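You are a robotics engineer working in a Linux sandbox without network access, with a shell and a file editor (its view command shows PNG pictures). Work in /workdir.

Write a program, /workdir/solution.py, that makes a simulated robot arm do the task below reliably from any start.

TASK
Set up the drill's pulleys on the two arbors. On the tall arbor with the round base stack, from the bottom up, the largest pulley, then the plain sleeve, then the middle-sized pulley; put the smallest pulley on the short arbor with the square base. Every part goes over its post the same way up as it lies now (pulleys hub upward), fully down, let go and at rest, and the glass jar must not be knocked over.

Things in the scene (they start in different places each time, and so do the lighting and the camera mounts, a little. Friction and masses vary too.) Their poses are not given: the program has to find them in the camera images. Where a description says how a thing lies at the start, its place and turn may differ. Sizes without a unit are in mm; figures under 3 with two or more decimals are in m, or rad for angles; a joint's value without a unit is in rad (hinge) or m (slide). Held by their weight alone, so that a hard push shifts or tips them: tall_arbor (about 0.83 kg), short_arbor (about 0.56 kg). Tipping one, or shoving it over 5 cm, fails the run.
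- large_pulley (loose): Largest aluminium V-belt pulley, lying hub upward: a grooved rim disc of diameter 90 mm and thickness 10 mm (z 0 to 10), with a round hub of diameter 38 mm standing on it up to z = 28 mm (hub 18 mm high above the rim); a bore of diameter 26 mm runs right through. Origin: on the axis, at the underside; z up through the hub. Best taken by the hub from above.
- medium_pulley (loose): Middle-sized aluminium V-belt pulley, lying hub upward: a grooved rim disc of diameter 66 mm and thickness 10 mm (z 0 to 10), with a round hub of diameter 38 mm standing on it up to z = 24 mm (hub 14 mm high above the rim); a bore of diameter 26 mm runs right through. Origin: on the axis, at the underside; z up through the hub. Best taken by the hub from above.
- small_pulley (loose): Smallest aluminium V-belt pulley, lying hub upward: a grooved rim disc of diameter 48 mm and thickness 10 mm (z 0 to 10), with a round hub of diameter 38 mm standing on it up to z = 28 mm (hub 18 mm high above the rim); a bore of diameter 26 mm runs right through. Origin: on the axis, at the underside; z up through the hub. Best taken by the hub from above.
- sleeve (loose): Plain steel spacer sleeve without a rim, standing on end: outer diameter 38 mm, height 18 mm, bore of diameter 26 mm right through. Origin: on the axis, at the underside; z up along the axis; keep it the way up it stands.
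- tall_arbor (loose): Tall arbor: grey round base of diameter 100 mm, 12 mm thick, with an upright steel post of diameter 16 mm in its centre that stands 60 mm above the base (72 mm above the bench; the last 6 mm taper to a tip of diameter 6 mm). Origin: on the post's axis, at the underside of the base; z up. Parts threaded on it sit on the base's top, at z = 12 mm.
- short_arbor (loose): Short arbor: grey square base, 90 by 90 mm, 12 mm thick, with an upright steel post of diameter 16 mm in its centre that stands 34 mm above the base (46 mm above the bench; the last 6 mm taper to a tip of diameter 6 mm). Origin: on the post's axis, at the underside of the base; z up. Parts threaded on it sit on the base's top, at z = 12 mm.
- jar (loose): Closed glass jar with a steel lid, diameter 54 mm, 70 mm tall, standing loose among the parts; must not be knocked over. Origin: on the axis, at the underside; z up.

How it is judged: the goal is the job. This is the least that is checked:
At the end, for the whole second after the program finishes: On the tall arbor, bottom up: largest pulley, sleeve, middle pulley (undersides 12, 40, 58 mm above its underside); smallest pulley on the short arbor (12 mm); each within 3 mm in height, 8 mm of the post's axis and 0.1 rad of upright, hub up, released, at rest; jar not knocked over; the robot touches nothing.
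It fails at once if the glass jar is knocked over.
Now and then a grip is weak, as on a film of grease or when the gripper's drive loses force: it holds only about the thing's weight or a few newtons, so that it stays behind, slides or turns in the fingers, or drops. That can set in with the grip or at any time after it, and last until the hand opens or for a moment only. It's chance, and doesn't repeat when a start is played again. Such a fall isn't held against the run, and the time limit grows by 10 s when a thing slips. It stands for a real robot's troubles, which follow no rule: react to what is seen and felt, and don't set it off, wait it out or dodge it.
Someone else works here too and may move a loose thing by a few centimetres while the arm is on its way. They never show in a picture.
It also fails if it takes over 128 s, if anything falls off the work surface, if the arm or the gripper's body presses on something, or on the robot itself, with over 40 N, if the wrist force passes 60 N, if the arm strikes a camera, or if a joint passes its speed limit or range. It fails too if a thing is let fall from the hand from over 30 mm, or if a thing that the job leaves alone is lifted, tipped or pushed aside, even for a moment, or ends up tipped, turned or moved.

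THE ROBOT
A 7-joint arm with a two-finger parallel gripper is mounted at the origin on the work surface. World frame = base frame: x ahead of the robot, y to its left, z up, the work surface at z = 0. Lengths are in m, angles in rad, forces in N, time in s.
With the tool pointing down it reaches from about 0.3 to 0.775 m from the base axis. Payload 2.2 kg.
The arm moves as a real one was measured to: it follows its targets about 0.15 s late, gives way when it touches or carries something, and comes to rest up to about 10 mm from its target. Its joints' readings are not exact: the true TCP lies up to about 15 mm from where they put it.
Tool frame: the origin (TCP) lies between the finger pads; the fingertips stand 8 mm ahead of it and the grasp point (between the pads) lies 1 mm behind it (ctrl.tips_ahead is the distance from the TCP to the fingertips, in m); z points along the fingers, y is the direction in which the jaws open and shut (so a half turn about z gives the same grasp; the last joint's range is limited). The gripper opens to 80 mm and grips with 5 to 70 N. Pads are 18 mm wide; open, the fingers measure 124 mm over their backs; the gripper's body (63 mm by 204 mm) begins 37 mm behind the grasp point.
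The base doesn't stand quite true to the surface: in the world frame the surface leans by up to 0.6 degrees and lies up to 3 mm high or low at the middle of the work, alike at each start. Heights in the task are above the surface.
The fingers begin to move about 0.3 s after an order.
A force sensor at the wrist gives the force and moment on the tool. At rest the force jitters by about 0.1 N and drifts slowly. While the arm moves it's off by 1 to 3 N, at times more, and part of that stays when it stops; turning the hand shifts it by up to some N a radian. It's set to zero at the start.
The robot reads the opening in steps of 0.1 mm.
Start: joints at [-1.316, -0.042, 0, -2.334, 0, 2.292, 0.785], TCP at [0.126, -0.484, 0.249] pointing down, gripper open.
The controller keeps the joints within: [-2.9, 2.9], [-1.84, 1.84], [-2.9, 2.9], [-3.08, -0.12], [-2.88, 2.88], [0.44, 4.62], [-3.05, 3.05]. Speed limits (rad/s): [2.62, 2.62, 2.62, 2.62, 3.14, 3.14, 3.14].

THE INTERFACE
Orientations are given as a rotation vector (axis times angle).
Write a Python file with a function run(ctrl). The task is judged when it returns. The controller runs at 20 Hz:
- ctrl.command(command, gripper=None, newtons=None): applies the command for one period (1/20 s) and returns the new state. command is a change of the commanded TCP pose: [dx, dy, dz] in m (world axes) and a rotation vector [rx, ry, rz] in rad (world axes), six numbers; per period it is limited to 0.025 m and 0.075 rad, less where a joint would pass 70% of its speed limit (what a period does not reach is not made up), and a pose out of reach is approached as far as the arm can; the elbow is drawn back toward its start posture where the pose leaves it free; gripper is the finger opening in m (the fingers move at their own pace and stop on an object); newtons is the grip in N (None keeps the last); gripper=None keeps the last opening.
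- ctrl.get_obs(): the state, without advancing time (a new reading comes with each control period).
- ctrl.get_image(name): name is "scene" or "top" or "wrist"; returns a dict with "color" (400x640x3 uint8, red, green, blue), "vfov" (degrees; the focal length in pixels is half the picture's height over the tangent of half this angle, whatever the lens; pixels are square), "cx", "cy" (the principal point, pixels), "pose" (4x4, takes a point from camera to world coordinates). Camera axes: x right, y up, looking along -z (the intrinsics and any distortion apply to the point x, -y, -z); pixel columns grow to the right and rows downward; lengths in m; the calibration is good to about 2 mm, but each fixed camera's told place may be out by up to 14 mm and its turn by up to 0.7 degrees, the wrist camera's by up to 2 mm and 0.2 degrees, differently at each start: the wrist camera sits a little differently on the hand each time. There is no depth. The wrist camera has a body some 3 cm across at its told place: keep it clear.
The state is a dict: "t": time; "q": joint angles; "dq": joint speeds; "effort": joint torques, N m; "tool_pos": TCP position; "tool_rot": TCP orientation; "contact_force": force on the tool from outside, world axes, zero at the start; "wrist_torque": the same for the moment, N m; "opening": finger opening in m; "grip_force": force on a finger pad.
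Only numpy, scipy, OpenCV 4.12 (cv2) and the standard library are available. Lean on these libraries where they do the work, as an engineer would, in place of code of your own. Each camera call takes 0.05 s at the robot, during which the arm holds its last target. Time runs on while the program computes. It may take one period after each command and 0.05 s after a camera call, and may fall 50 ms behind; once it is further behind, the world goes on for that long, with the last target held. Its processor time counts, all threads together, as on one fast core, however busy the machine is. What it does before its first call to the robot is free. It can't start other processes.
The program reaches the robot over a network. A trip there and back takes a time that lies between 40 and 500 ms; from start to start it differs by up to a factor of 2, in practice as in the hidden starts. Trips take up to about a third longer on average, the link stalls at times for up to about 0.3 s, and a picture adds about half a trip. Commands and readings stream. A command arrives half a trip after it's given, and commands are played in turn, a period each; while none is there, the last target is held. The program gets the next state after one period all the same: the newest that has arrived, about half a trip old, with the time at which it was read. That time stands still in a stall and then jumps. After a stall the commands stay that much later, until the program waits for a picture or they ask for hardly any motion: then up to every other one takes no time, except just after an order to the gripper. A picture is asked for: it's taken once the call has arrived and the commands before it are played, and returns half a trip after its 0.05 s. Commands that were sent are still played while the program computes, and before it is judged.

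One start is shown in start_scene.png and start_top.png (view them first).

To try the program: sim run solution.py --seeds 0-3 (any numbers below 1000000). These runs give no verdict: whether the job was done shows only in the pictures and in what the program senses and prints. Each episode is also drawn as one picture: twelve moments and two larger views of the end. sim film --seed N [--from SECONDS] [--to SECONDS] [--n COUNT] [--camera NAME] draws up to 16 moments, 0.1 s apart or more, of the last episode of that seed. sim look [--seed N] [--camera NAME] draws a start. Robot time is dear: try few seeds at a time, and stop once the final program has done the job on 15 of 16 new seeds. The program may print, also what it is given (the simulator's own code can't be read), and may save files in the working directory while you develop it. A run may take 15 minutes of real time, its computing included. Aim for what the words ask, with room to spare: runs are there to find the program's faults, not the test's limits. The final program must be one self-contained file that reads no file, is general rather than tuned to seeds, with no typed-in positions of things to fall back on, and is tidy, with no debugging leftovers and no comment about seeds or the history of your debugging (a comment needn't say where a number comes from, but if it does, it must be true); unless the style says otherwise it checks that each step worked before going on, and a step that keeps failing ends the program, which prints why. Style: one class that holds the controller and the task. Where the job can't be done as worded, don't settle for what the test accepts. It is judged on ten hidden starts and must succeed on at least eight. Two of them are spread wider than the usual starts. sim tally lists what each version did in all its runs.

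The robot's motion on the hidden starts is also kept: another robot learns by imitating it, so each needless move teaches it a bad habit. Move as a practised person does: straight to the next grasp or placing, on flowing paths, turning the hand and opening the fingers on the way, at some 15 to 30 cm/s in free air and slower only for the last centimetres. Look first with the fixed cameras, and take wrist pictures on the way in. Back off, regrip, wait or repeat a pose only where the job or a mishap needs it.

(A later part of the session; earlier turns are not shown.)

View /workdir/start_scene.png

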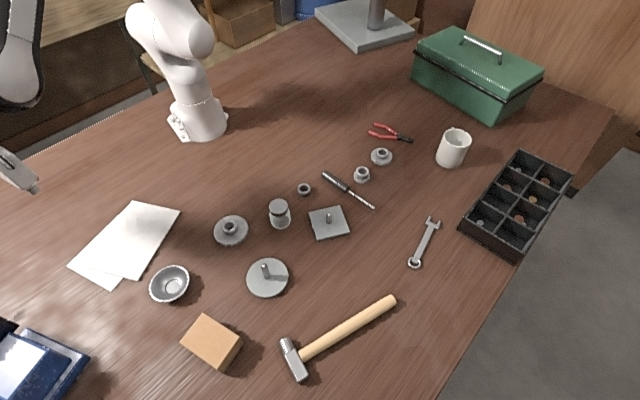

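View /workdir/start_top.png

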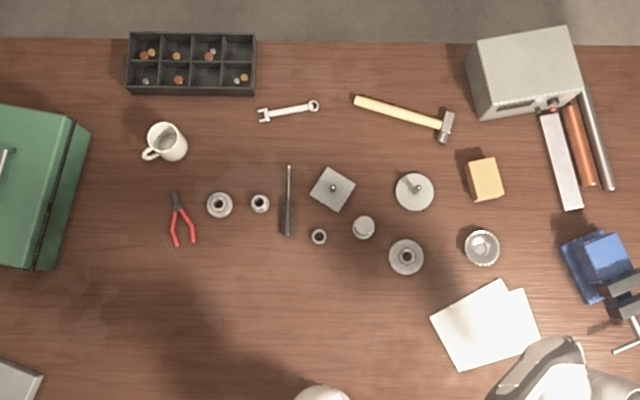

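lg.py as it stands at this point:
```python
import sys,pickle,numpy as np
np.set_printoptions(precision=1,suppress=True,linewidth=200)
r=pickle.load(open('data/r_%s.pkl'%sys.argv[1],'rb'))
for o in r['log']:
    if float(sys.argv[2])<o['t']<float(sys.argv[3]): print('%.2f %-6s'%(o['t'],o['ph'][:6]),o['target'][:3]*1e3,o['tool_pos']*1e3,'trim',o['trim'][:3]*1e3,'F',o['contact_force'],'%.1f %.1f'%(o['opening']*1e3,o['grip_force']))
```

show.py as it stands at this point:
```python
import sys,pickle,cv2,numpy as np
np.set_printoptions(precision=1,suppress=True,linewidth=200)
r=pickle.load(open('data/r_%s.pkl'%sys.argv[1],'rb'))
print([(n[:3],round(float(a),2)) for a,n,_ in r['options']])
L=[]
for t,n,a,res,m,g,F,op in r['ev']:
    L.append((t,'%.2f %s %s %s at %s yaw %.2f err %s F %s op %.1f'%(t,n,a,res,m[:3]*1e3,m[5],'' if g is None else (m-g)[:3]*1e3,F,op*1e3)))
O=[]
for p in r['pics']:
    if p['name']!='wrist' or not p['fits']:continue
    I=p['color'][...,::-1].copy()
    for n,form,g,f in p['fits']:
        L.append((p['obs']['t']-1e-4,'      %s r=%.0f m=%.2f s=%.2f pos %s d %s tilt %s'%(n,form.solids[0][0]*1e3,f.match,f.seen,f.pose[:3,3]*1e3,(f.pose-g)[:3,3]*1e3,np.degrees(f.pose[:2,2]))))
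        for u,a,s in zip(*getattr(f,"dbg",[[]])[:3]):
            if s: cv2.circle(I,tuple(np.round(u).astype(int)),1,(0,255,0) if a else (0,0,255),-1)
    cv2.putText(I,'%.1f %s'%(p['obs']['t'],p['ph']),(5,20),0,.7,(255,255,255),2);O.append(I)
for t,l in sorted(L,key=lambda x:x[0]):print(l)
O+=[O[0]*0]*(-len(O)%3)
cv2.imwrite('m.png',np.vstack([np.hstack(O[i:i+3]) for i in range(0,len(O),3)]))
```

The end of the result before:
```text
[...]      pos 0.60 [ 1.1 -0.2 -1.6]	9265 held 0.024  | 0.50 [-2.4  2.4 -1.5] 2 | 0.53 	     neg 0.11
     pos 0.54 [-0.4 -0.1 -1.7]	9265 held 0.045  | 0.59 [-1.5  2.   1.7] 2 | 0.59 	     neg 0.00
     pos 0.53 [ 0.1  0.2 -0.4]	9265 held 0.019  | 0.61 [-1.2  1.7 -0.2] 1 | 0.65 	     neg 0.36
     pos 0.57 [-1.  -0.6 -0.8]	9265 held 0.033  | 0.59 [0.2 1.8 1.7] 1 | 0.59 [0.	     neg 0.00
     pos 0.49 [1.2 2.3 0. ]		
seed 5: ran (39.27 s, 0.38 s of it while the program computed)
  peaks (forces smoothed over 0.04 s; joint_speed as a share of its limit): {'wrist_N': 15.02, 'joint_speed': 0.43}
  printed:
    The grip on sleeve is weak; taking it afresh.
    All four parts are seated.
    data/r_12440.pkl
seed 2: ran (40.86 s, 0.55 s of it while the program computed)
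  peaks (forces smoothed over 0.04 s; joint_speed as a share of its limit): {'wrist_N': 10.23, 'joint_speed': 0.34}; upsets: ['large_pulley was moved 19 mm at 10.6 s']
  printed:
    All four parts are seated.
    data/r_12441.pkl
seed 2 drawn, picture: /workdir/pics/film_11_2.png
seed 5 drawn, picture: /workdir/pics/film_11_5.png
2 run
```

```bash
cd /workdir; python3 show.py 12441|grep -v "m=0.0"; python3 show.py 12440|grep -v "m=0.0"
cat > pl.py <<'E'
import sys,pickle,numpy as np,cv2
O=[]
for k in sys.argv[1:]:
    L=pickle.load(open('data/r_%s.pkl'%k,'rb'))['log']
    t=np.array([o['t'] for o in L]);P=np.array([o['tool_pos'] for o in L]);F=np.array([o['contact_force'] for o in L])
    m=np.r_[True,np.diff(t)>.02];t,P,F=t[m],P[m],F[m]; v=np.linalg.norm(np.gradient(P,t,axis=0),axis=1)
    I=np.full((400,1900,3),255,'u1'); sx=1500/t[-1]
    for y in (.1,.2,.3): cv2.line(I,(0,int(390-y*1000)),(1500,int(390-y*1000)),(200,200,200))
    for s in range(0,int(t[-1]),2): cv2.putText(I,str(s),(int(s*sx),12),0,.4,(0,0,0))
    for y,c in ((v*1000,(0,0,255)),(P[:,2]*1000,(255,0,0)),(F[:,2]*5+40,(0,160,0))): cv2.polylines(I,[np.c_[t*sx,390-y].astype('i4')],False,c,1,cv2.LINE_AA)
    cv2.polylines(I,[np.c_[1700-P[:,1]*400,390-P[:,2]*1200].astype('i4')],False,(0,0,0),1,cv2.LINE_AA)
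    O.append(I)
cv2.imwrite('p.png',np.vstack(O))
E
python3 pl.py 12440 12441
```

View /workdir/p.png

View /workdir/pics/film_11_5.png

```text
[('lar', 1.11), ('lar', 0.57), ('med', 1.23), ('sma', 1.03), ('sma', 0.4), ('sle', 1.08), ('tal', 1.31), ('tal', 0.35), ('sho', 1.17), ('jar', 0.25), ('jar', 1.07)]
3.26 fly [] None at [ 565.7 -303.3  108.6] yaw -1.60 err [2.6 3.4 0.2] F [ 0.3 -0.4 -1. ] op 58.0
      locate r=24 m=0.99 s=1.00 pos [ 549.9 -314.8    2.9] d [-13.2  -8.1   2.5] tilt [-0.4  1.9]
      locate r=27 m=0.95 s=0.40 pos [ 577.5 -213.3    3.6] d [-4.6 -4.9  2.5] tilt [0. 0.]
3.44 sight_part ['small_pulley', 'short_arbor'] True at [ 566.  -307.9  106.5] yaw -1.61 err  F [-0.3 -0.2  0.5] op 58.0
4.49 lower [] True at [ 548.6 -313.6   30.7] yaw -1.62 err [-1.3  1.2  4.8] F [-0.8  0.6  0.3] op 58.0
5.19 close_fingers [] True at [ 551.2 -316.3   26.3] yaw -1.62 err  F [-0.1 -0.1  0.6] op 37.6
7.54 fly [] None at [685.2  65.7 103.5] yaw -0.78 err [-11.3  -5.2   2. ] F [ 0.3  1.6 -1. ] op 37.6
      fit_rims r=24 m=0.39 s=1.00 pos [686.4  75.3  81.5] d [-2.2 -0.2  2.8] tilt [ 0.6 -2.9]
      locate r=45 m=1.00 s=0.72 pos [690.7  66.7   6.9] d [-4.6 -5.3  4.8] tilt [0. 0.]
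7.73 sight_arbor ['short_arbor'] True at [692.1  74.8 100.8] yaw -0.74 err  F [ 0.   0.4 -1.9] op 37.6
8.93 lower [] True at [692.1  65.1  42. ] yaw -0.71 err [ 0.2 -0.6 -0.3] F [-4.  -0.4  9.8] op 37.6
9.43 open_fingers [] None at [694.4  65.6  41.9] yaw -0.71 err  F [0.2 0.4 0.2] op 44.5
      fit_rims r=24 m=0.46 s=1.00 pos [690.3  67.1  18.4] d [-0.4  1.2 -0.5] tilt [0. 0.]
9.62 sight_on_post ['small_pulley', 'short_arbor'] True at [694.4  65.8  41.6] yaw -0.71 err  F [-0.2 -0.2  0.2] op 57.5
11.22 fly [] None at [507.4 181.1 109.4] yaw -0.49 err [18.6 -4.  -5. ] F [-1.   1.1  1. ] op 58.0
      locate r=45 m=0.88 s=1.00 pos [507.2 177.1   6.8] d [18.4 -8.   3.4] tilt [-1.5  0.2]
      locate r=50 m=1.00 s=0.26 pos [614.1 247.7   6.2] d [-6.1  2.3  0.8] tilt [0. 0.]
11.42 sight_part ['large_pulley', 'tall_arbor'] True at [491.4 186.6 108.9] yaw -0.48 err  F [-0.2  0.6  0.2] op 58.0
12.67 lower [] True at [509.1 178.2  37.7] yaw -0.42 err [1.9 1.1 4.9] F [ 0.1 -0.1  0.1] op 58.0
13.37 close_fingers [] True at [508.8 177.4  34.1] yaw -0.41 err  F [-0.9 -0.2  2.2] op 37.3
14.56 fly [] None at [601.4 232.4 146.8] yaw -0.40 err [-20.2 -12.5  12.2] F [ 0.1  1.7 -3. ] op 37.3
      fit_rims r=45 m=0.52 s=1.00 pos [611.6 238.9 104.8] d [-1.9 -0.7 -2.1] tilt [-2.4 -0.1]
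      locate r=50 m=1.00 s=0.42 pos [616.3 244.7   9.1] d [-4.  -0.7  3.7] tilt [0. 0.]
14.76 sight_arbor ['tall_arbor'] True at [620.8 241.9 125.9] yaw -0.40 err  F [ 0.5  0.7 -4.3] op 37.3
16.36 lower [] True at [621.2 245.7  48.6] yaw -0.42 err [ 1.6  0.8 -1.8] F [-0.2  0.1  0.4] op 37.3
16.96 open_fingers [] None at [622.2 246.1  48.3] yaw -0.42 err  F [-0.1  0.2 -0. ] op 53.8
      fit_rims r=45 m=0.49 s=1.00 pos [618.  245.8  19.2] d [ 0.3  0.2 -1.9] tilt [0. 0.]
17.24 sight_on_post ['large_pulley', 'tall_arbor'] True at [622.3 246.1  48.3] yaw -0.42 err  F [-0.1  0.1 -0. ] op 58.0
19.99 fly [] None at [ 497.  -210.8  109. ] yaw -2.01 err [ 5.5 38.5  4.1] F [-0.7 -2.6  0.2] op 58.0
      locate r=19 m=0.93 s=1.00 pos [ 490.  -245.     2.6] d [-1.4  4.4 -3.3] tilt [-1.   1.3]
      locate r=27 m=1.00 s=0.25 pos [ 579.9 -210.2    4.6] d [1.5 3.  0.5] tilt [0. 0.]
20.34 sight_part ['sleeve', 'tall_arbor'] True at [ 484.2 -250.3  107.6] yaw -2.19 err  F [-0.  -1.4 -0. ] op 58.0
22.89 fly [] None at [ 491.7 -245.3   79.2] yaw -0.29 err [ 1.7 -0.4  2.6] F [-0.3 -0.2  0.2] op 58.0
      locate r=19 m=0.93 s=1.00 pos [ 488.3 -248.3    2. ] d [-1.7 -3.3 -0.6] tilt [-1.4  1.1]
      locate r=27 m=0.83 s=0.24 pos [ 577.7 -213.     4.6] d [-0.7  0.2  0.5] tilt [0. 0.]
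23.08 sight_part ['sleeve'] True at [ 491.7 -245.3   79. ] yaw -0.29 err  F [-0.   0.2  0. ] op 58.0
25.88 lower [] True at [ 482.6 -245.8   19.4] yaw -2.22 err [-5.6  2.5  3.3] F [-0.2 -0.4 -0.7] op 58.0
26.62 close_fingers [] True at [ 487.8 -247.9   16.9] yaw -2.22 err  F [-0.8 -0.   2.2] op 37.8
29.12 fly [] None at [601.2 224.9 129.6] yaw -0.62 err [-15.  -19.9   3.7] F [ 0.6  0.7 -2. ] op 37.8
      fit_rims r=19 m=0.34 s=1.00 pos [608.6 244.5 109.9] d [-0.3 -0.1 -1.6] tilt [ 0.3 -2.5]
      locate r=50 m=0.91 s=0.85 pos [616.3 245.1   8.4] d [ 0.   0.4 -0.7] tilt [0. 0.]
29.39 sight_arbor ['tall_arbor'] True at [611.3 246.5 125. ] yaw -0.52 err  F [ 0.6  0.3 -0.8] op 37.8
30.59 lower [] True at [618.9 245.1  61.8] yaw -0.49 err [ 2.8 -0.  -1.4] F [-0.8 -0.1  3.2] op 37.8
31.09 open_fingers [] None at [619.8 245.5  61.4] yaw -0.48 err  F [-0.2 -0.1  0. ] op 44.7
      fit_rims r=19 m=0.48 s=1.00 pos [614.4 246.7  47.4] d [-4.7  1.8 -1. ] tilt [0. 0.]
31.28 sight_on_post ['sleeve', 'tall_arbor'] True at [619.6 245.6  60.8] yaw -0.48 err  F [-0.   0.  -0.2] op 57.5
33.08 fly [] None at [520.3  18.1 106.9] yaw -1.01 err [12.9 11.3 -4.7] F [-2.  -1.3 -1. ] op 58.0
      locate r=33 m=0.87 s=1.00 pos [507.5   8.9   5.6] d [0.1 2.1 0.7] tilt [-1.3  0.5]
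33.31 sight_part ['medium_pulley', 'tall_arbor'] True at [510.4   2.9 105.9] yaw -1.06 err  F [-0.4  0.1 -0.6] op 58.0
34.41 lower [] True at [507.8   8.6  30.6] yaw -1.16 err [ 0.4 -0.3  3.2] F [-0.4  0.3  0. ] op 58.0
35.11 close_fingers [] True at [509.7   9.3  27.9] yaw -1.17 err  F [-0.4 -0.1  1. ] op 37.7
36.81 fly [] None at [597.9 223.5 137.2] yaw -0.60 err [-18.8 -21.4   4.6] F [ 1.   2.3 -2.1] op 37.7
      fit_rims r=33 m=0.43 s=1.00 pos [607.  244.2 107.8] d [-2.7  0.  -1.6] tilt [-0.7 -1.1]
      locate r=50 m=0.97 s=0.65 pos [616.1 245.1  10. ] d [-0.2 -0.   1.6] tilt [0. 0.]
37.08 sight_arbor ['tall_arbor'] True at [613.4 246.3 129.6] yaw -0.52 err  F [ 0.8  1.2 -2.1] op 37.7
38.08 lower [] True at [619.6 245.4  89.7] yaw -0.50 err [ 0.4  0.4 -2.1] F [-0.3 -0.2  2.5] op 37.7
38.58 open_fingers [] None at [621.5 245.3  89.4] yaw -0.49 err  F [-0.1  0.2  0. ] op 44.6
      fit_rims r=33 m=0.41 s=1.00 pos [618.1 245.1  67.6] d [ 2.  -0.3 -0.4] tilt [0. 0.]
38.77 sight_on_post ['medium_pulley', 'tall_arbor'] True at [621.8 244.6  88.9] yaw -0.49 err  F [-0.1  0.4  0. ] op 57.5
[('lar', 1.24), ('lar', 0.64), ('med', 1.08), ('sma', 1.06), ('sma', 0.38), ('sle', 1.02), ('tal', 1.45), ('tal', 0.48), ('sho', 1.35), ('jar', 0.25), ('jar', 1.15)]
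3.17 fly [] None at [436.5 -72.2 117.1] yaw -1.01 err [-10.4  -3.5   5.1] F [ 1.3 -0.7  1.1] op 58.0
      locate r=45 m=0.90 s=1.00 pos [453.8 -76.8   3. ] d [ 6.9 -8.   1.9] tilt [-1.1  0.7]
3.34 sight_part ['large_pulley', 'tall_arbor'] True at [443.8 -65.7 113.8] yaw -1.01 err  F [-0.   0.3 -0. ] op 58.0
4.44 lower [] True at [456.  -76.4  32.4] yaw -1.02 err [2.2 0.4 3.4] F [0.6 0.6 0. ] op 58.0
5.19 close_fingers [] True at [456.3 -77.9  27.9] yaw -1.01 err  F [-0.5 -0.2  2.8] op 37.7
6.29 fly [] None at [ 501.1 -168.   141.9] yaw -1.03 err [-16.3  14.9  13.2] F [-1.6 -0.7 -0.8] op 37.7
      fit_rims r=45 m=0.53 s=1.00 pos [ 507.8 -178.2  109.8] d [-2.1  1.  -1.3] tilt [-1.6  1.2]
      locate r=50 m=1.00 s=0.52 pos [ 520.  -186.4    3.7] d [ 3.9 -5.5  2. ] tilt [0. 0.]
6.49 sight_arbor ['tall_arbor'] True at [ 514.8 -183.8  128.8] yaw -1.03 err  F [ 0.8 -1.4 -3.1] op 37.7
7.99 lower [] True at [ 525.1 -189.8   40.6] yaw -1.02 err [ 1.5 -0.2 -1.3] F [-0.8  0.3  3.4] op 37.7
8.49 open_fingers [] None at [ 526.2 -190.3   40.5] yaw -1.02 err  F [ 0.1  0.  -0.1] op 46.1
      fit_rims r=45 m=0.48 s=1.00 pos [ 521.9 -187.4   15.1] d [ 0.5 -0.9 -0.6] tilt [0. 0.]
8.64 sight_on_post ['large_pulley', 'tall_arbor'] True at [ 526.2 -190.5   40.4] yaw -1.02 err  F [ 0.1  0.1 -0. ] op 57.1
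11.54 fly [] None at [626.8 -78.  103. ] yaw 1.05 err [-3.6 -1.3  1.9] F [ 0.1 -1.4  0.2] op 58.0
      locate r=19 m=0.93 s=1.00 pos [633.7 -74.4   2.8] d [3.3 2.3 0.7] tilt [-2.5  1.8]
      locate r=27 m=0.67 s=0.47 pos [676.3  -9.1  -3.6] d [ 5.3  4.2 -5.3] tilt [0. 0.]
      locate r=50 m=0.91 s=0.27 pos [ 524.3 -184.6    3.8] d [4.3 1.8 0.1] tilt [0. 0.]
11.72 sight_part ['sleeve', 'tall_arbor'] True at [629.8 -75.9 102. ] yaw 1.12 err  F [-0.1 -1.1  0.3] op 58.0
12.77 lower [] True at [635.6 -75.5  20. ] yaw 1.16 err [ 1.9 -1.1  3.2] F [ 0.2 -0.5  0.1] op 58.0
13.47 close_fingers [] True at [636.8 -75.   15.8] yaw 1.16 err  F [-0.8 -1.   3.2] op 38.0
14.47 lower [] True at [637.8 -75.4  13.3] yaw 1.16 err [ 1.  -0.4 -2.5] F [ 0.1 -0.9  3.9] op 38.0
14.97 open_fingers [] None at [639.2 -74.6  13.5] yaw 1.16 err  F [-7.9  1.6  7.9] op 46.3
14.97 fly [] None at [639.2 -74.6  13.5] yaw 1.16 err [ 118.6  111.5 -105.2] F [-7.9  1.6  7.9] op 46.3
18.42 fly [] None at [633.6 -76.7 100.4] yaw -1.68 err [-3.9 -0.7  1.1] F [ 0.7 -0.2  0.4] op 58.0
      locate r=19 m=0.91 s=1.00 pos [638.8 -76.1   5.3] d [ 1.2 -0.1  5. ] tilt [-0.   0.7]
      locate r=27 m=0.84 s=0.47 pos [671.4 -10.2   6.1] d [0.4 3.1 4.4] tilt [0. 0.]
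      locate r=50 m=0.60 s=0.15 pos [ 520.1 -184.5    3.8] d [0.1 2.  0.1] tilt [0. 0.]
18.66 sight_part ['sleeve', 'tall_arbor'] True at [634.  -76.6 100.4] yaw -1.80 err  F [ 0.2 -0.4 -0.4] op 58.0
19.66 lower [] True at [641.3 -76.1  23.3] yaw -1.84 err [2.5 0.  4. ] F [ 0.3  0.8 -0.4] op 58.0
20.36 close_fingers [] True at [641.8 -76.4  17.8] yaw -1.84 err  F [-0.2 -0.2  2.8] op 37.8
21.76 fly [] None at [ 529.2 -186.8  112. ] yaw -1.27 err [ 9.3 -0.9 -6.3] F [-0.  -2.7  0. ] op 37.8
      fit_rims r=19 m=0.57 s=1.00 pos [ 522.7 -189.2   97.1] d [-2.3  1.  -0.5] tilt [ 1.6 -1.3]
      locate r=50 m=0.94 s=0.80 pos [ 519.7 -185.9    3. ] d [-0.4  0.5 -0.7] tilt [0. 0.]
21.92 sight_arbor ['tall_arbor'] True at [ 523.8 -189.8  110.1] yaw -1.21 err  F [-0.2 -0.5 -0.7] op 37.8
23.12 lower [] True at [ 521.7 -186.2   55.6] yaw -1.16 err [-0.1 -0.  -0.5] F [-1.3  0.2  5.4] op 37.8
23.62 open_fingers [] None at [ 523.2 -186.8   55.6] yaw -1.16 err  F [-0.3 -0.2 -0.1] op 46.2
      fit_rims r=19 m=0.59 s=1.00 pos [ 521.1 -186.    41.4] d [ 1.4 -0.  -1.6] tilt [0. 0.]
23.77 sight_on_post ['sleeve', 'tall_arbor'] True at [ 523.1 -186.7   55.3] yaw -1.16 err  F [-0.2 -0.2 -0.1] op 57.3
25.23 fly [] None at [ 663.8 -159.4  114.6] yaw -1.09 err [-13.4   2.2   4.4] F [ 1.1 -0.8 -0.3] op 58.0
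      locate r=33 m=0.87 s=1.00 pos [ 678.5 -164.7    6.3] d [ 1.2 -3.1  3. ] tilt [-1.   1.4]
      locate r=27 m=0.80 s=0.17 pos [671.1 -15.6   6.2] d [-0.3 -5.4  0.1] tilt [0. 0.]
      locate r=50 m=0.77 s=0.40 pos [ 520.4 -187.3    3.6] d [ 0.7 -1.4  0.6] tilt [0. 0.]
25.38 sight_part ['medium_pulley', 'tall_arbor'] True at [ 676.8 -160.3  107.5] yaw -1.08 err  F [ 0.4 -0.3 -0.2] op 58.0
26.53 lower [] True at [ 679.4 -165.5   32. ] yaw -1.09 err [ 1.  -0.8  3.9] F [ 0.4  0.  -0.6] op 58.0
27.23 close_fingers [] True at [ 680.9 -165.2   28. ] yaw -1.09 err  F [-0.2 -0.1 -0. ] op 37.3
28.38 fly [] None at [ 535.7 -189.5  126.7] yaw -1.10 err [15.3 -2.2 -0. ] F [-0.8 -1.6 -1.6] op 37.3
      fit_rims r=33 m=0.54 s=1.00 pos [ 523.2 -187.4   98.1] d [-2.3  0.3 -2. ] tilt [0.8 1.7]
      locate r=50 m=0.88 s=0.64 pos [ 519.7 -186.6    2.2] d [ 0.1 -0.7 -0.8] tilt [0. 0.]
28.55 sight_arbor ['tall_arbor'] True at [ 523.5 -188.4  118.3] yaw -1.10 err  F [-0.8  0.3 -2.4] op 37.3
29.30 lower [] True at [ 520.7 -187.6   83.8] yaw -1.09 err [-2.   0.6 -0.2] F [-5.3 -0.3 18.1] op 37.3
29.80 open_fingers [] None at [ 521.8 -188.7   83.7] yaw -1.09 err  F [-0.5 -0.1 -0.2] op 45.8
      fit_rims r=33 m=0.57 s=1.00 pos [ 518.5 -185.8   59.4] d [ 0.9  0.4 -0.8] tilt [0. 0.]
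29.96 sight_on_post ['medium_pulley', 'tall_arbor'] True at [ 521.7 -188.9   83.3] yaw -1.09 err  F [-0.1 -0.1 -0.1] op 57.2
32.01 fly [] None at [545.6 157.1 113.9] yaw -0.93 err [-6.8 -4.1  2.7] F [0.3 0.2 0.2] op 58.0
      locate r=24 m=0.92 s=1.00 pos [551.7 164.3   4.6] d [-0.7  3.   1.4] tilt [-1.2  1.4]
      locate r=45 m=0.45 s=0.10 pos [596.6 313.2   4. ] d [-3.3  4.3  0.1] tilt [0. 0.]
32.16 sight_part ['small_pulley', 'short_arbor'] True at [548.4 164.  111.6] yaw -0.93 err  F [ 0.2  0.1 -0.6] op 58.0
33.22 lower [] True at [553.6 164.8  30.9] yaw -0.87 err [1.9 0.5 3.3] F [ 0.  -0.3 -0.4] op 58.0
33.91 close_fingers [] True at [554.4 164.3  27.2] yaw -0.86 err  F [-0.4 -0.5  0.8] op 37.6
35.27 fly [] None at [592.8 300.2 105.1] yaw -0.21 err [-9.  -8.4  2.6] F [ 0.3 -0.4 -2.3] op 37.6
      fit_rims r=24 m=0.48 s=1.00 pos [593.5 305.7  80.2] d [-1.8 -1.2  1.5] tilt [ 0.4 -1.8]
      locate r=45 m=0.99 s=0.72 pos [600.8 312.1   7.6] d [0.8 3.3 3.7] tilt [0. 0.]
35.42 sight_arbor ['short_arbor'] True at [599.7 309.2  99.6] yaw -0.15 err  F [ 0.6  0.6 -1.1] op 37.6
36.52 lower [] True at [604.6 312.2  41.7] yaw -0.11 err [ 0.2 -1.   1. ] F [-1.  -1.1  3.4] op 37.6
37.02 open_fingers [] None at [606.9 313.1  41.6] yaw -0.11 err  F [-0.5 -0.5 -0. ] op 46.0
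      fit_rims r=24 m=0.55 s=1.00 pos [602.1 312.2  18.6] d [ 1.3  1.4 -1.1] tilt [0. 0.]
37.19 sight_on_post ['small_pulley', 'short_arbor'] True at [606.9 313.   41.4] yaw -0.11 err  F [-0.3 -0.5 -0.1] op 57.3
```

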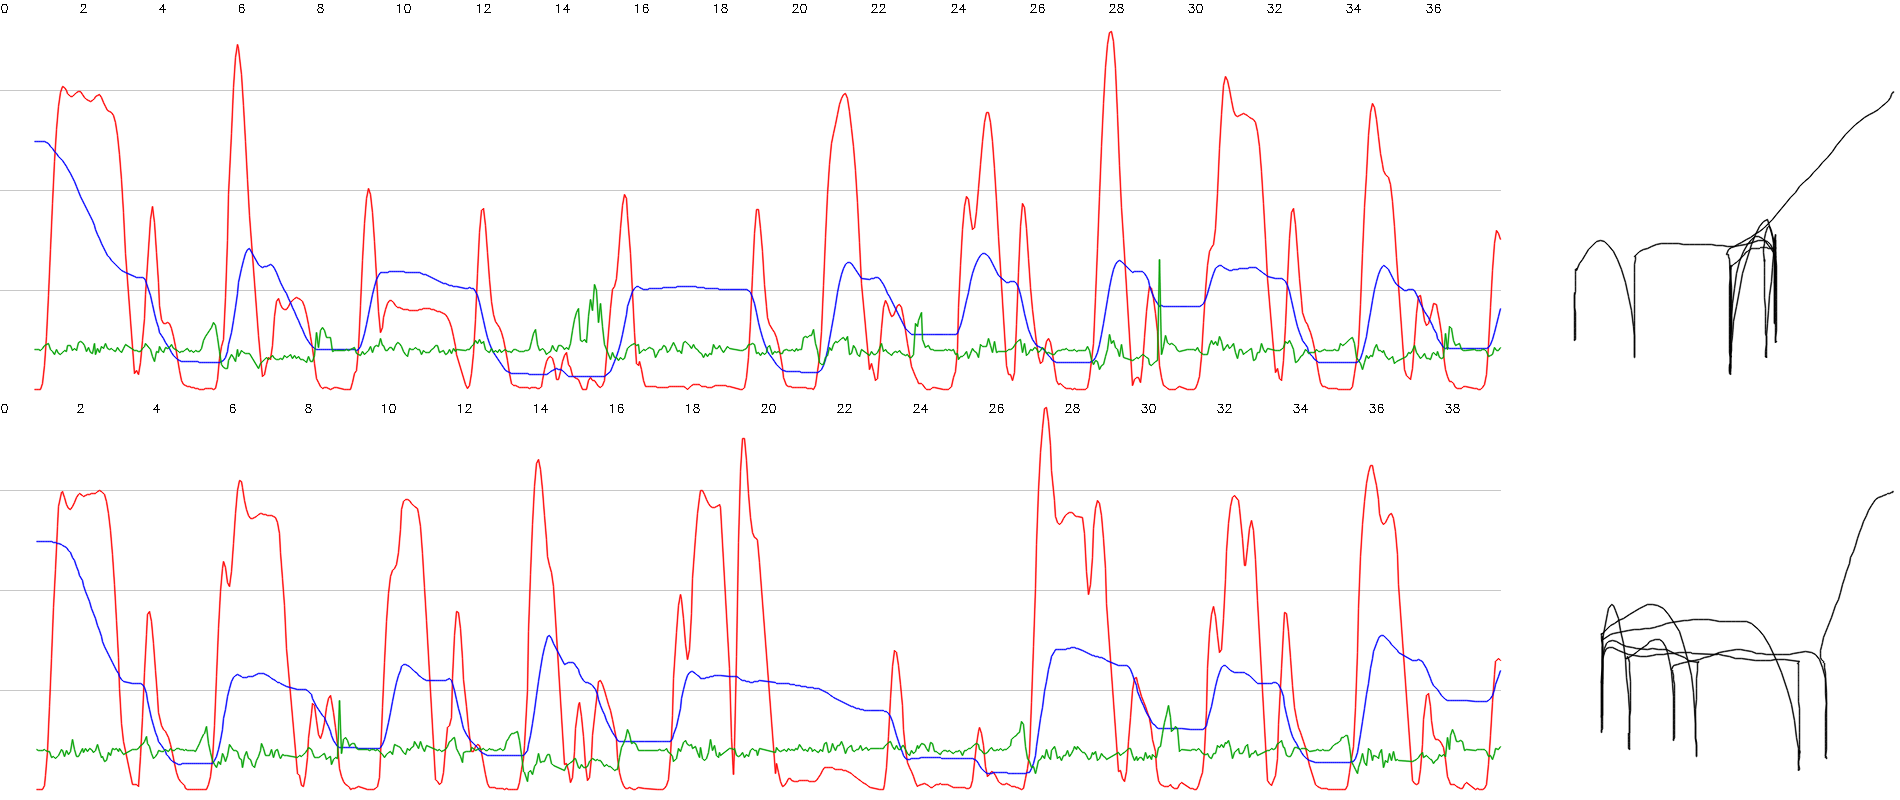

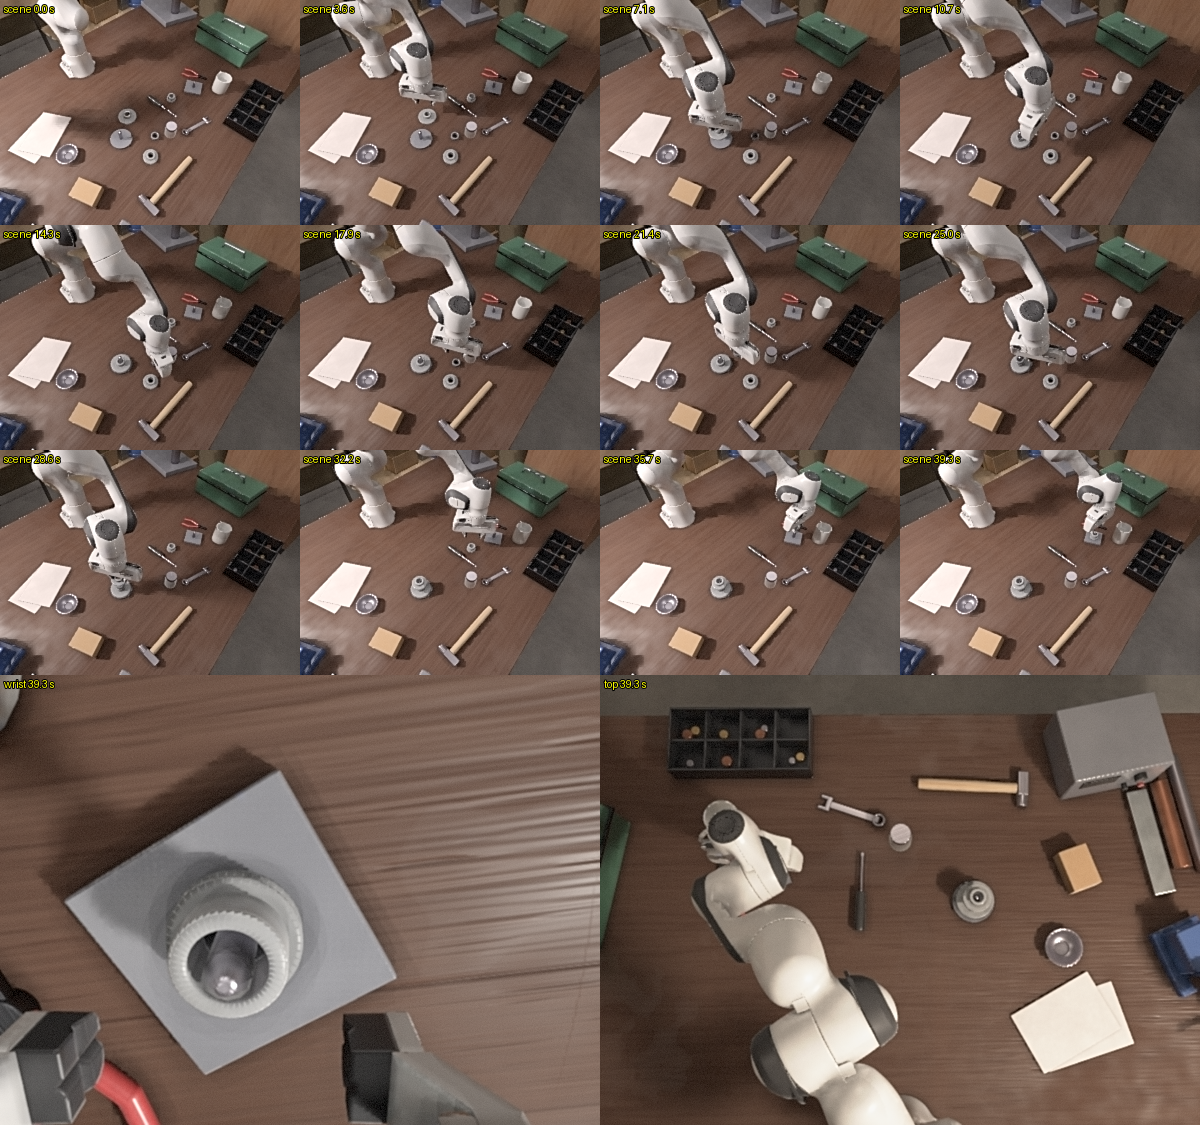

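```bash
cd /workdir; python3 show.py 12441 >/dev/null; python3 lg.py 12440 28.3 29.6;python3 lg.py 12440 13.4 15.3
```

View /workdir/m.png

```text
28.33 fly    [ 521.2 -187.1  127. ] [ 542.4 -189.4  128.8] trim [-0.  -0.1  0. ] F [-0.4 -0.1  1.1] 37.3 40.0
28.38 fly    [ 520.4 -187.3  126.7] [ 535.7 -189.5  126.7] trim [-0.  -0.1  0. ] F [-0.8 -1.6 -1.6] 37.3 40.0
28.60 lower  [ 520.4 -187.3  126.7] [ 523.4 -188.4  117.9] trim [-0.  -0.1  0. ] F [-0.7 -0.1 -2.2] 37.3 40.0
28.65 lower  [ 521.2 -187.6  124.4] [ 523.8 -188.6  118.1] trim [-0.6  0.2  0. ] F [-0.5  0.2 -2. ] 37.3 40.0
28.70 lower  [ 521.7 -187.8  119.9] [ 524.2 -188.7  118.5] trim [-1.2  0.4  0. ] F [-0.9 -0.4 -1.6] 37.3 40.0
28.75 lower  [ 522.1 -187.9  115.4] [ 524.8 -188.9  118.8] trim [-1.7  0.6  0. ] F [-0.6 -0.1 -1.7] 37.3 40.0
28.80 lower  [ 522.3 -188.   110.9] [ 525.3 -189.1  119. ] trim [-2.1  0.7  0. ] F [-0.4 -0.1 -1.3] 37.3 40.0
28.85 lower  [ 522.4 -188.1  106.4] [ 525.4 -189.1  118.4] trim [-2.6  0.9  0. ] F [ 0.6 -0.3 -0.9] 37.3 40.0
28.90 lower  [ 522.5 -188.1  101.9] [ 524.8 -188.9  116.6] trim [-2.9  1.   0. ] F [-0.2 -0.5 -1.2] 37.3 40.0
28.95 lower  [ 522.6 -188.1   97.6] [ 523.8 -188.5  113.4] trim [-3.2  1.1  0. ] F [-0.2 -1.  -1.4] 37.3 40.0
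29.00 lower  [ 522.6 -188.2   94.1] [ 522.8 -188.2  109. ] trim [-3.2  1.1  0. ] F [-0.1  0.1 -1.7] 37.3 40.0
29.05 lower  [ 522.7 -188.2   91.2] [ 521.8 -187.8  104. ] trim [-3.1  1.   0. ] F [-0.   0.  -2.9] 37.3 40.0
29.10 lower  [ 522.7 -188.2   88.8] [ 521.1 -187.6   98.8] trim [-2.9  1.   0. ] F [ 0.1 -0.5 -3.1] 37.3 40.0
29.15 lower  [ 522.7 -188.2   86.8] [ 520.8 -187.5   93.9] trim [-2.6  0.9  0. ] F [-0.9 -0.5 -2.6] 37.3 40.0
29.20 lower  [ 522.7 -188.2   85.1] [ 520.7 -187.5   89.7] trim [-2.3  0.8  0. ] F [ 0.1 -0.8 -2.3] 37.3 40.0
29.25 lower  [ 522.7 -188.2   83.6] [ 520.6 -187.5   86.2] trim [-2.1  0.7  0. ] F [-0.1  0.6 -2. ] 37.3 40.0
29.30 lower  [ 522.7 -188.2   82.1] [ 520.7 -187.6   83.8] trim [-1.9  0.6  0. ] F [-5.3 -0.3 18.1] 37.3 40.1
29.35 open_f [ 522.7 -188.2   82.8] [ 521.6 -188.2   84.1] trim [-1.6  0.6  0. ] F [ 0.  -0.3 -0.9] 37.3 40.0
29.40 open_f [ 522.7 -188.2   82.8] [ 521.7 -188.4   83.9] trim [-1.6  0.6  0. ] F [ 0.1 -0.3  0.7] 37.3 40.0
29.45 open_f [ 522.7 -188.2   82.8] [ 521.8 -188.5   83.8] trim [-1.6  0.6  0. ] F [-0.8  0.1  2.9] 37.3 40.0
29.50 open_f [ 522.7 -188.2   82.8] [ 521.9 -188.6   83.9] trim [-1.6  0.6  0. ] F [-0.5  0.3  1.4] 37.3 40.0
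29.55 open_f [ 522.7 -188.2   82.8] [ 521.9 -188.6   83.9] trim [-1.6  0.6  0. ] F [-0.3  0.1  1.1] 37.3 40.0
29.59 open_f [ 522.7 -188.2   82.8] [ 521.9 -188.6   83.9] trim [-1.6  0.6  0. ] F [-0.4  0.1  1.3] 37.3 40.0
13.42 close_ [633.7 -74.4  16.8] [636.7 -75.1  15.9] trim [-1.1  0.8  0.1] F [-0.6 -1.   1.7] 38.0 40.0
13.47 close_ [633.7 -74.4  16.8] [636.8 -75.   15.8] trim [-1.1  0.8  0.1] F [-0.8 -1.   3.2] 38.0 40.0
13.52 fly    [633.7 -74.4  16.8] [636.9 -75.   15.8] trim [-1.1  0.8  0.1] F [-1.  -1.   4.2] 38.0 40.0
13.57 fly    [633.7 -74.4  17.1] [637.  -75.   15.8] trim [-1.1  0.8  0.1] F [ 0.4 -0.9  1.2] 38.0 30.1
13.62 fly    [633.7 -74.4  18.5] [637.  -75.   15.8] trim [-1.   0.8  0.1] F [ 0.1 -0.8 -0.1] 37.9 5.5
13.67 fly    [633.7 -74.4  21.4] [637.  -75.   15.6] trim [-1.   0.7  0.1] F [ 0.1 -1.1  0.1] 38.0 3.3
13.72 fly    [633.7 -74.4  23.5] [636.8 -74.9  15.5] trim [-0.9  0.7  0.1] F [ 0.5 -1.3  0.2] 38.0 3.1
13.77 fly    [633.7 -74.4  24.7] [636.2 -74.6  15.3] trim [-0.9  0.7  0.1] F [ 0.8 -1.2 -0.2] 38.0 3.1
13.82 lower  [633.7 -74.4  25.1] [634.9 -74.2  15.6] trim [-0.9  0.7  0.1] F [ 0.1 -0.9 -0.9] 38.0 3.0
13.87 lower  [634.7 -74.6  22.9] [633.7 -74.   16.6] trim [-1.2  0.7  0.1] F [-0.3 -1.  -0.5] 38.0 3.0
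13.92 lower  [635.4 -74.8  20.5] [633.  -73.9  18.2] trim [-1.1  0.6  0.1] F [-0.  -0.7 -0.2] 38.0 3.0
13.97 lower  [635.9 -74.9  18.5] [633.3 -74.1  19.9] trim [-0.9  0.5  0.1] F [ 0.2 -0.7  0.9] 38.0 3.0
14.02 lower  [636.2 -74.9  16.9] [634.6 -74.5  20.9] trim [-0.8  0.4  0.1] F [ 0.7 -0.6  0. ] 38.0 3.0
14.07 lower  [636.4 -75.   15.4] [635.1 -75.   21.2] trim [-0.7  0.4  0.1] F [-0.  -1.  -0.2] 38.0 3.0
14.12 lower  [636.5 -75.   13.9] [635.3 -75.3  21. ] trim [-0.7  0.5  0.1] F [-0.4 -0.5  0.9] 38.0 3.0
14.16 lower  [636.6 -75.   12.4] [635.3 -75.4  20.4] trim [-0.6  0.6  0.1] F [-0.7 -0.8  0.8] 38.0 3.0
14.22 lower  [636.7 -75.   10.9] [635.4 -75.4  19. ] trim [-0.5  0.7  0.1] F [-0.5 -0.4  0.6] 38.0 3.0
14.27 lower  [636.7 -75.    9.4] [635.4 -75.4  17.4] trim [-0.4  0.7  0.1] F [-0.  -0.7  0. ] 38.0 3.0
14.32 lower  [636.7 -75.    7.9] [635.4 -75.3  15.6] trim [-0.2  0.7  0.1] F [ 0.3 -0.8  0.6] 38.0 3.0
14.37 lower  [636.7 -75.    6.4] [635.5 -75.2  13.7] trim [-0.1  0.7  0.1] F [-0.1 -1.   0. ] 38.0 3.1
14.42 lower  [636.7 -75.    4.9] [636.9 -75.3  13.5] trim [0.1 0.8 0.1] F [ 1.1 -1.   1.2] 38.0 2.0
14.47 lower  [636.7 -75.    3.4] [637.8 -75.4  13.3] trim [-0.1  0.8  0.1] F [ 0.1 -0.9  3.9] 38.0 3.2
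14.52 open_f [636.8 -75.   12.3] [638.4 -75.5  13.3] trim [-0.3  0.9  0.1] F [-0.6 -0.5  6.2] 38.0 4.0
14.57 open_f [636.8 -75.   12.3] [639.  -75.6  13.2] trim [-0.3  0.9  0.1] F [-0.4 -0.8  7.4] 38.0 4.4
14.62 open_f [636.8 -75.   12.3] [639.5 -75.7  13.1] trim [-0.3  0.9  0.1] F [-0.5 -0.8  8.3] 38.1 4.6
14.67 open_f [636.8 -75.   12.3] [639.9 -75.7  13.4] trim [-0.3  0.9  0.1] F [-0.1 -0.9  1.9] 38.1 1.2
14.72 open_f [636.8 -75.   12.3] [640.  -75.6  13.4] trim [-0.3  0.9  0.1] F [ 0.2 -1.   1.7] 38.1 1.4
14.77 open_f [636.8 -75.   12.3] [640.  -75.6  13.4] trim [-0.3  0.9  0.1] F [-0.3 -0.9  2.2] 38.1 1.8
14.82 open_f [636.8 -75.   12.3] [640.  -75.6  13.4] trim [-0.3  0.9  0.1] F [-0.1 -1.   1.6] 38.0 2.2
14.87 open_f [636.8 -75.   12.3] [640.  -75.6  13.4] trim [-0.3  0.9  0.1] F [-6.4  0.7  6.8] 38.7 3.3
14.92 open_f [636.8 -75.   12.3] [639.3 -75.   13.4] trim [-0.3  0.9  0.1] F [-10.8   0.9  10.1] 41.9 5.3
14.97 open_f [636.8 -75.   12.3] [639.2 -74.6  13.5] trim [-0.3  0.9  0.1] F [-7.9  1.6  7.9] 46.3 4.3
15.02 fly    [636.8 -75.   12.3] [639.  -74.1  13.5] trim [-0.3  0.8  0.1] F [-12.    2.1  13. ] 51.2 6.4
15.07 fly    [636.8 -75.   12.6] [638.9 -73.8  13.5] trim [-0.3  0.8  0.1] F [-10.8   2.3  11.9] 55.4 6.1
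15.12 fly    [636.8 -75.   14. ] [638.8 -73.5  13.6] trim [-0.3  0.8  0.1] F [-3.7  1.   5.4] 57.1 2.6
15.17 fly    [636.8 -75.   16.9] [638.8 -73.5  13.6] trim [-0.3  0.7  0. ] F [-8.3  1.5  9.4] 57.6 4.8
15.22 fly    [636.8 -75.   21.3] [638.6 -73.4  13.6] trim [-0.2  0.6  0. ] F [-3.4  0.4  4.7] 57.8 2.3
15.26 fly    [636.8 -75.   27.3] [638.4 -73.4  13.7] trim [-0.2  0.5  0. ] F [ 0.3 -0.   1.1] 57.9 0.6
15.26 fly    [636.8 -75.   34.8] [638.4 -73.4  13.7] trim [-0.2  0.5  0. ] F [ 0.3 -0.   1.1] 57.9 0.6
15.26 fly    [636.8 -75.   43.3] [638.4 -73.4  13.7] trim [-0.1  0.4  0. ] F [ 0.3 -0.   1.1] 57.9 0.6
```

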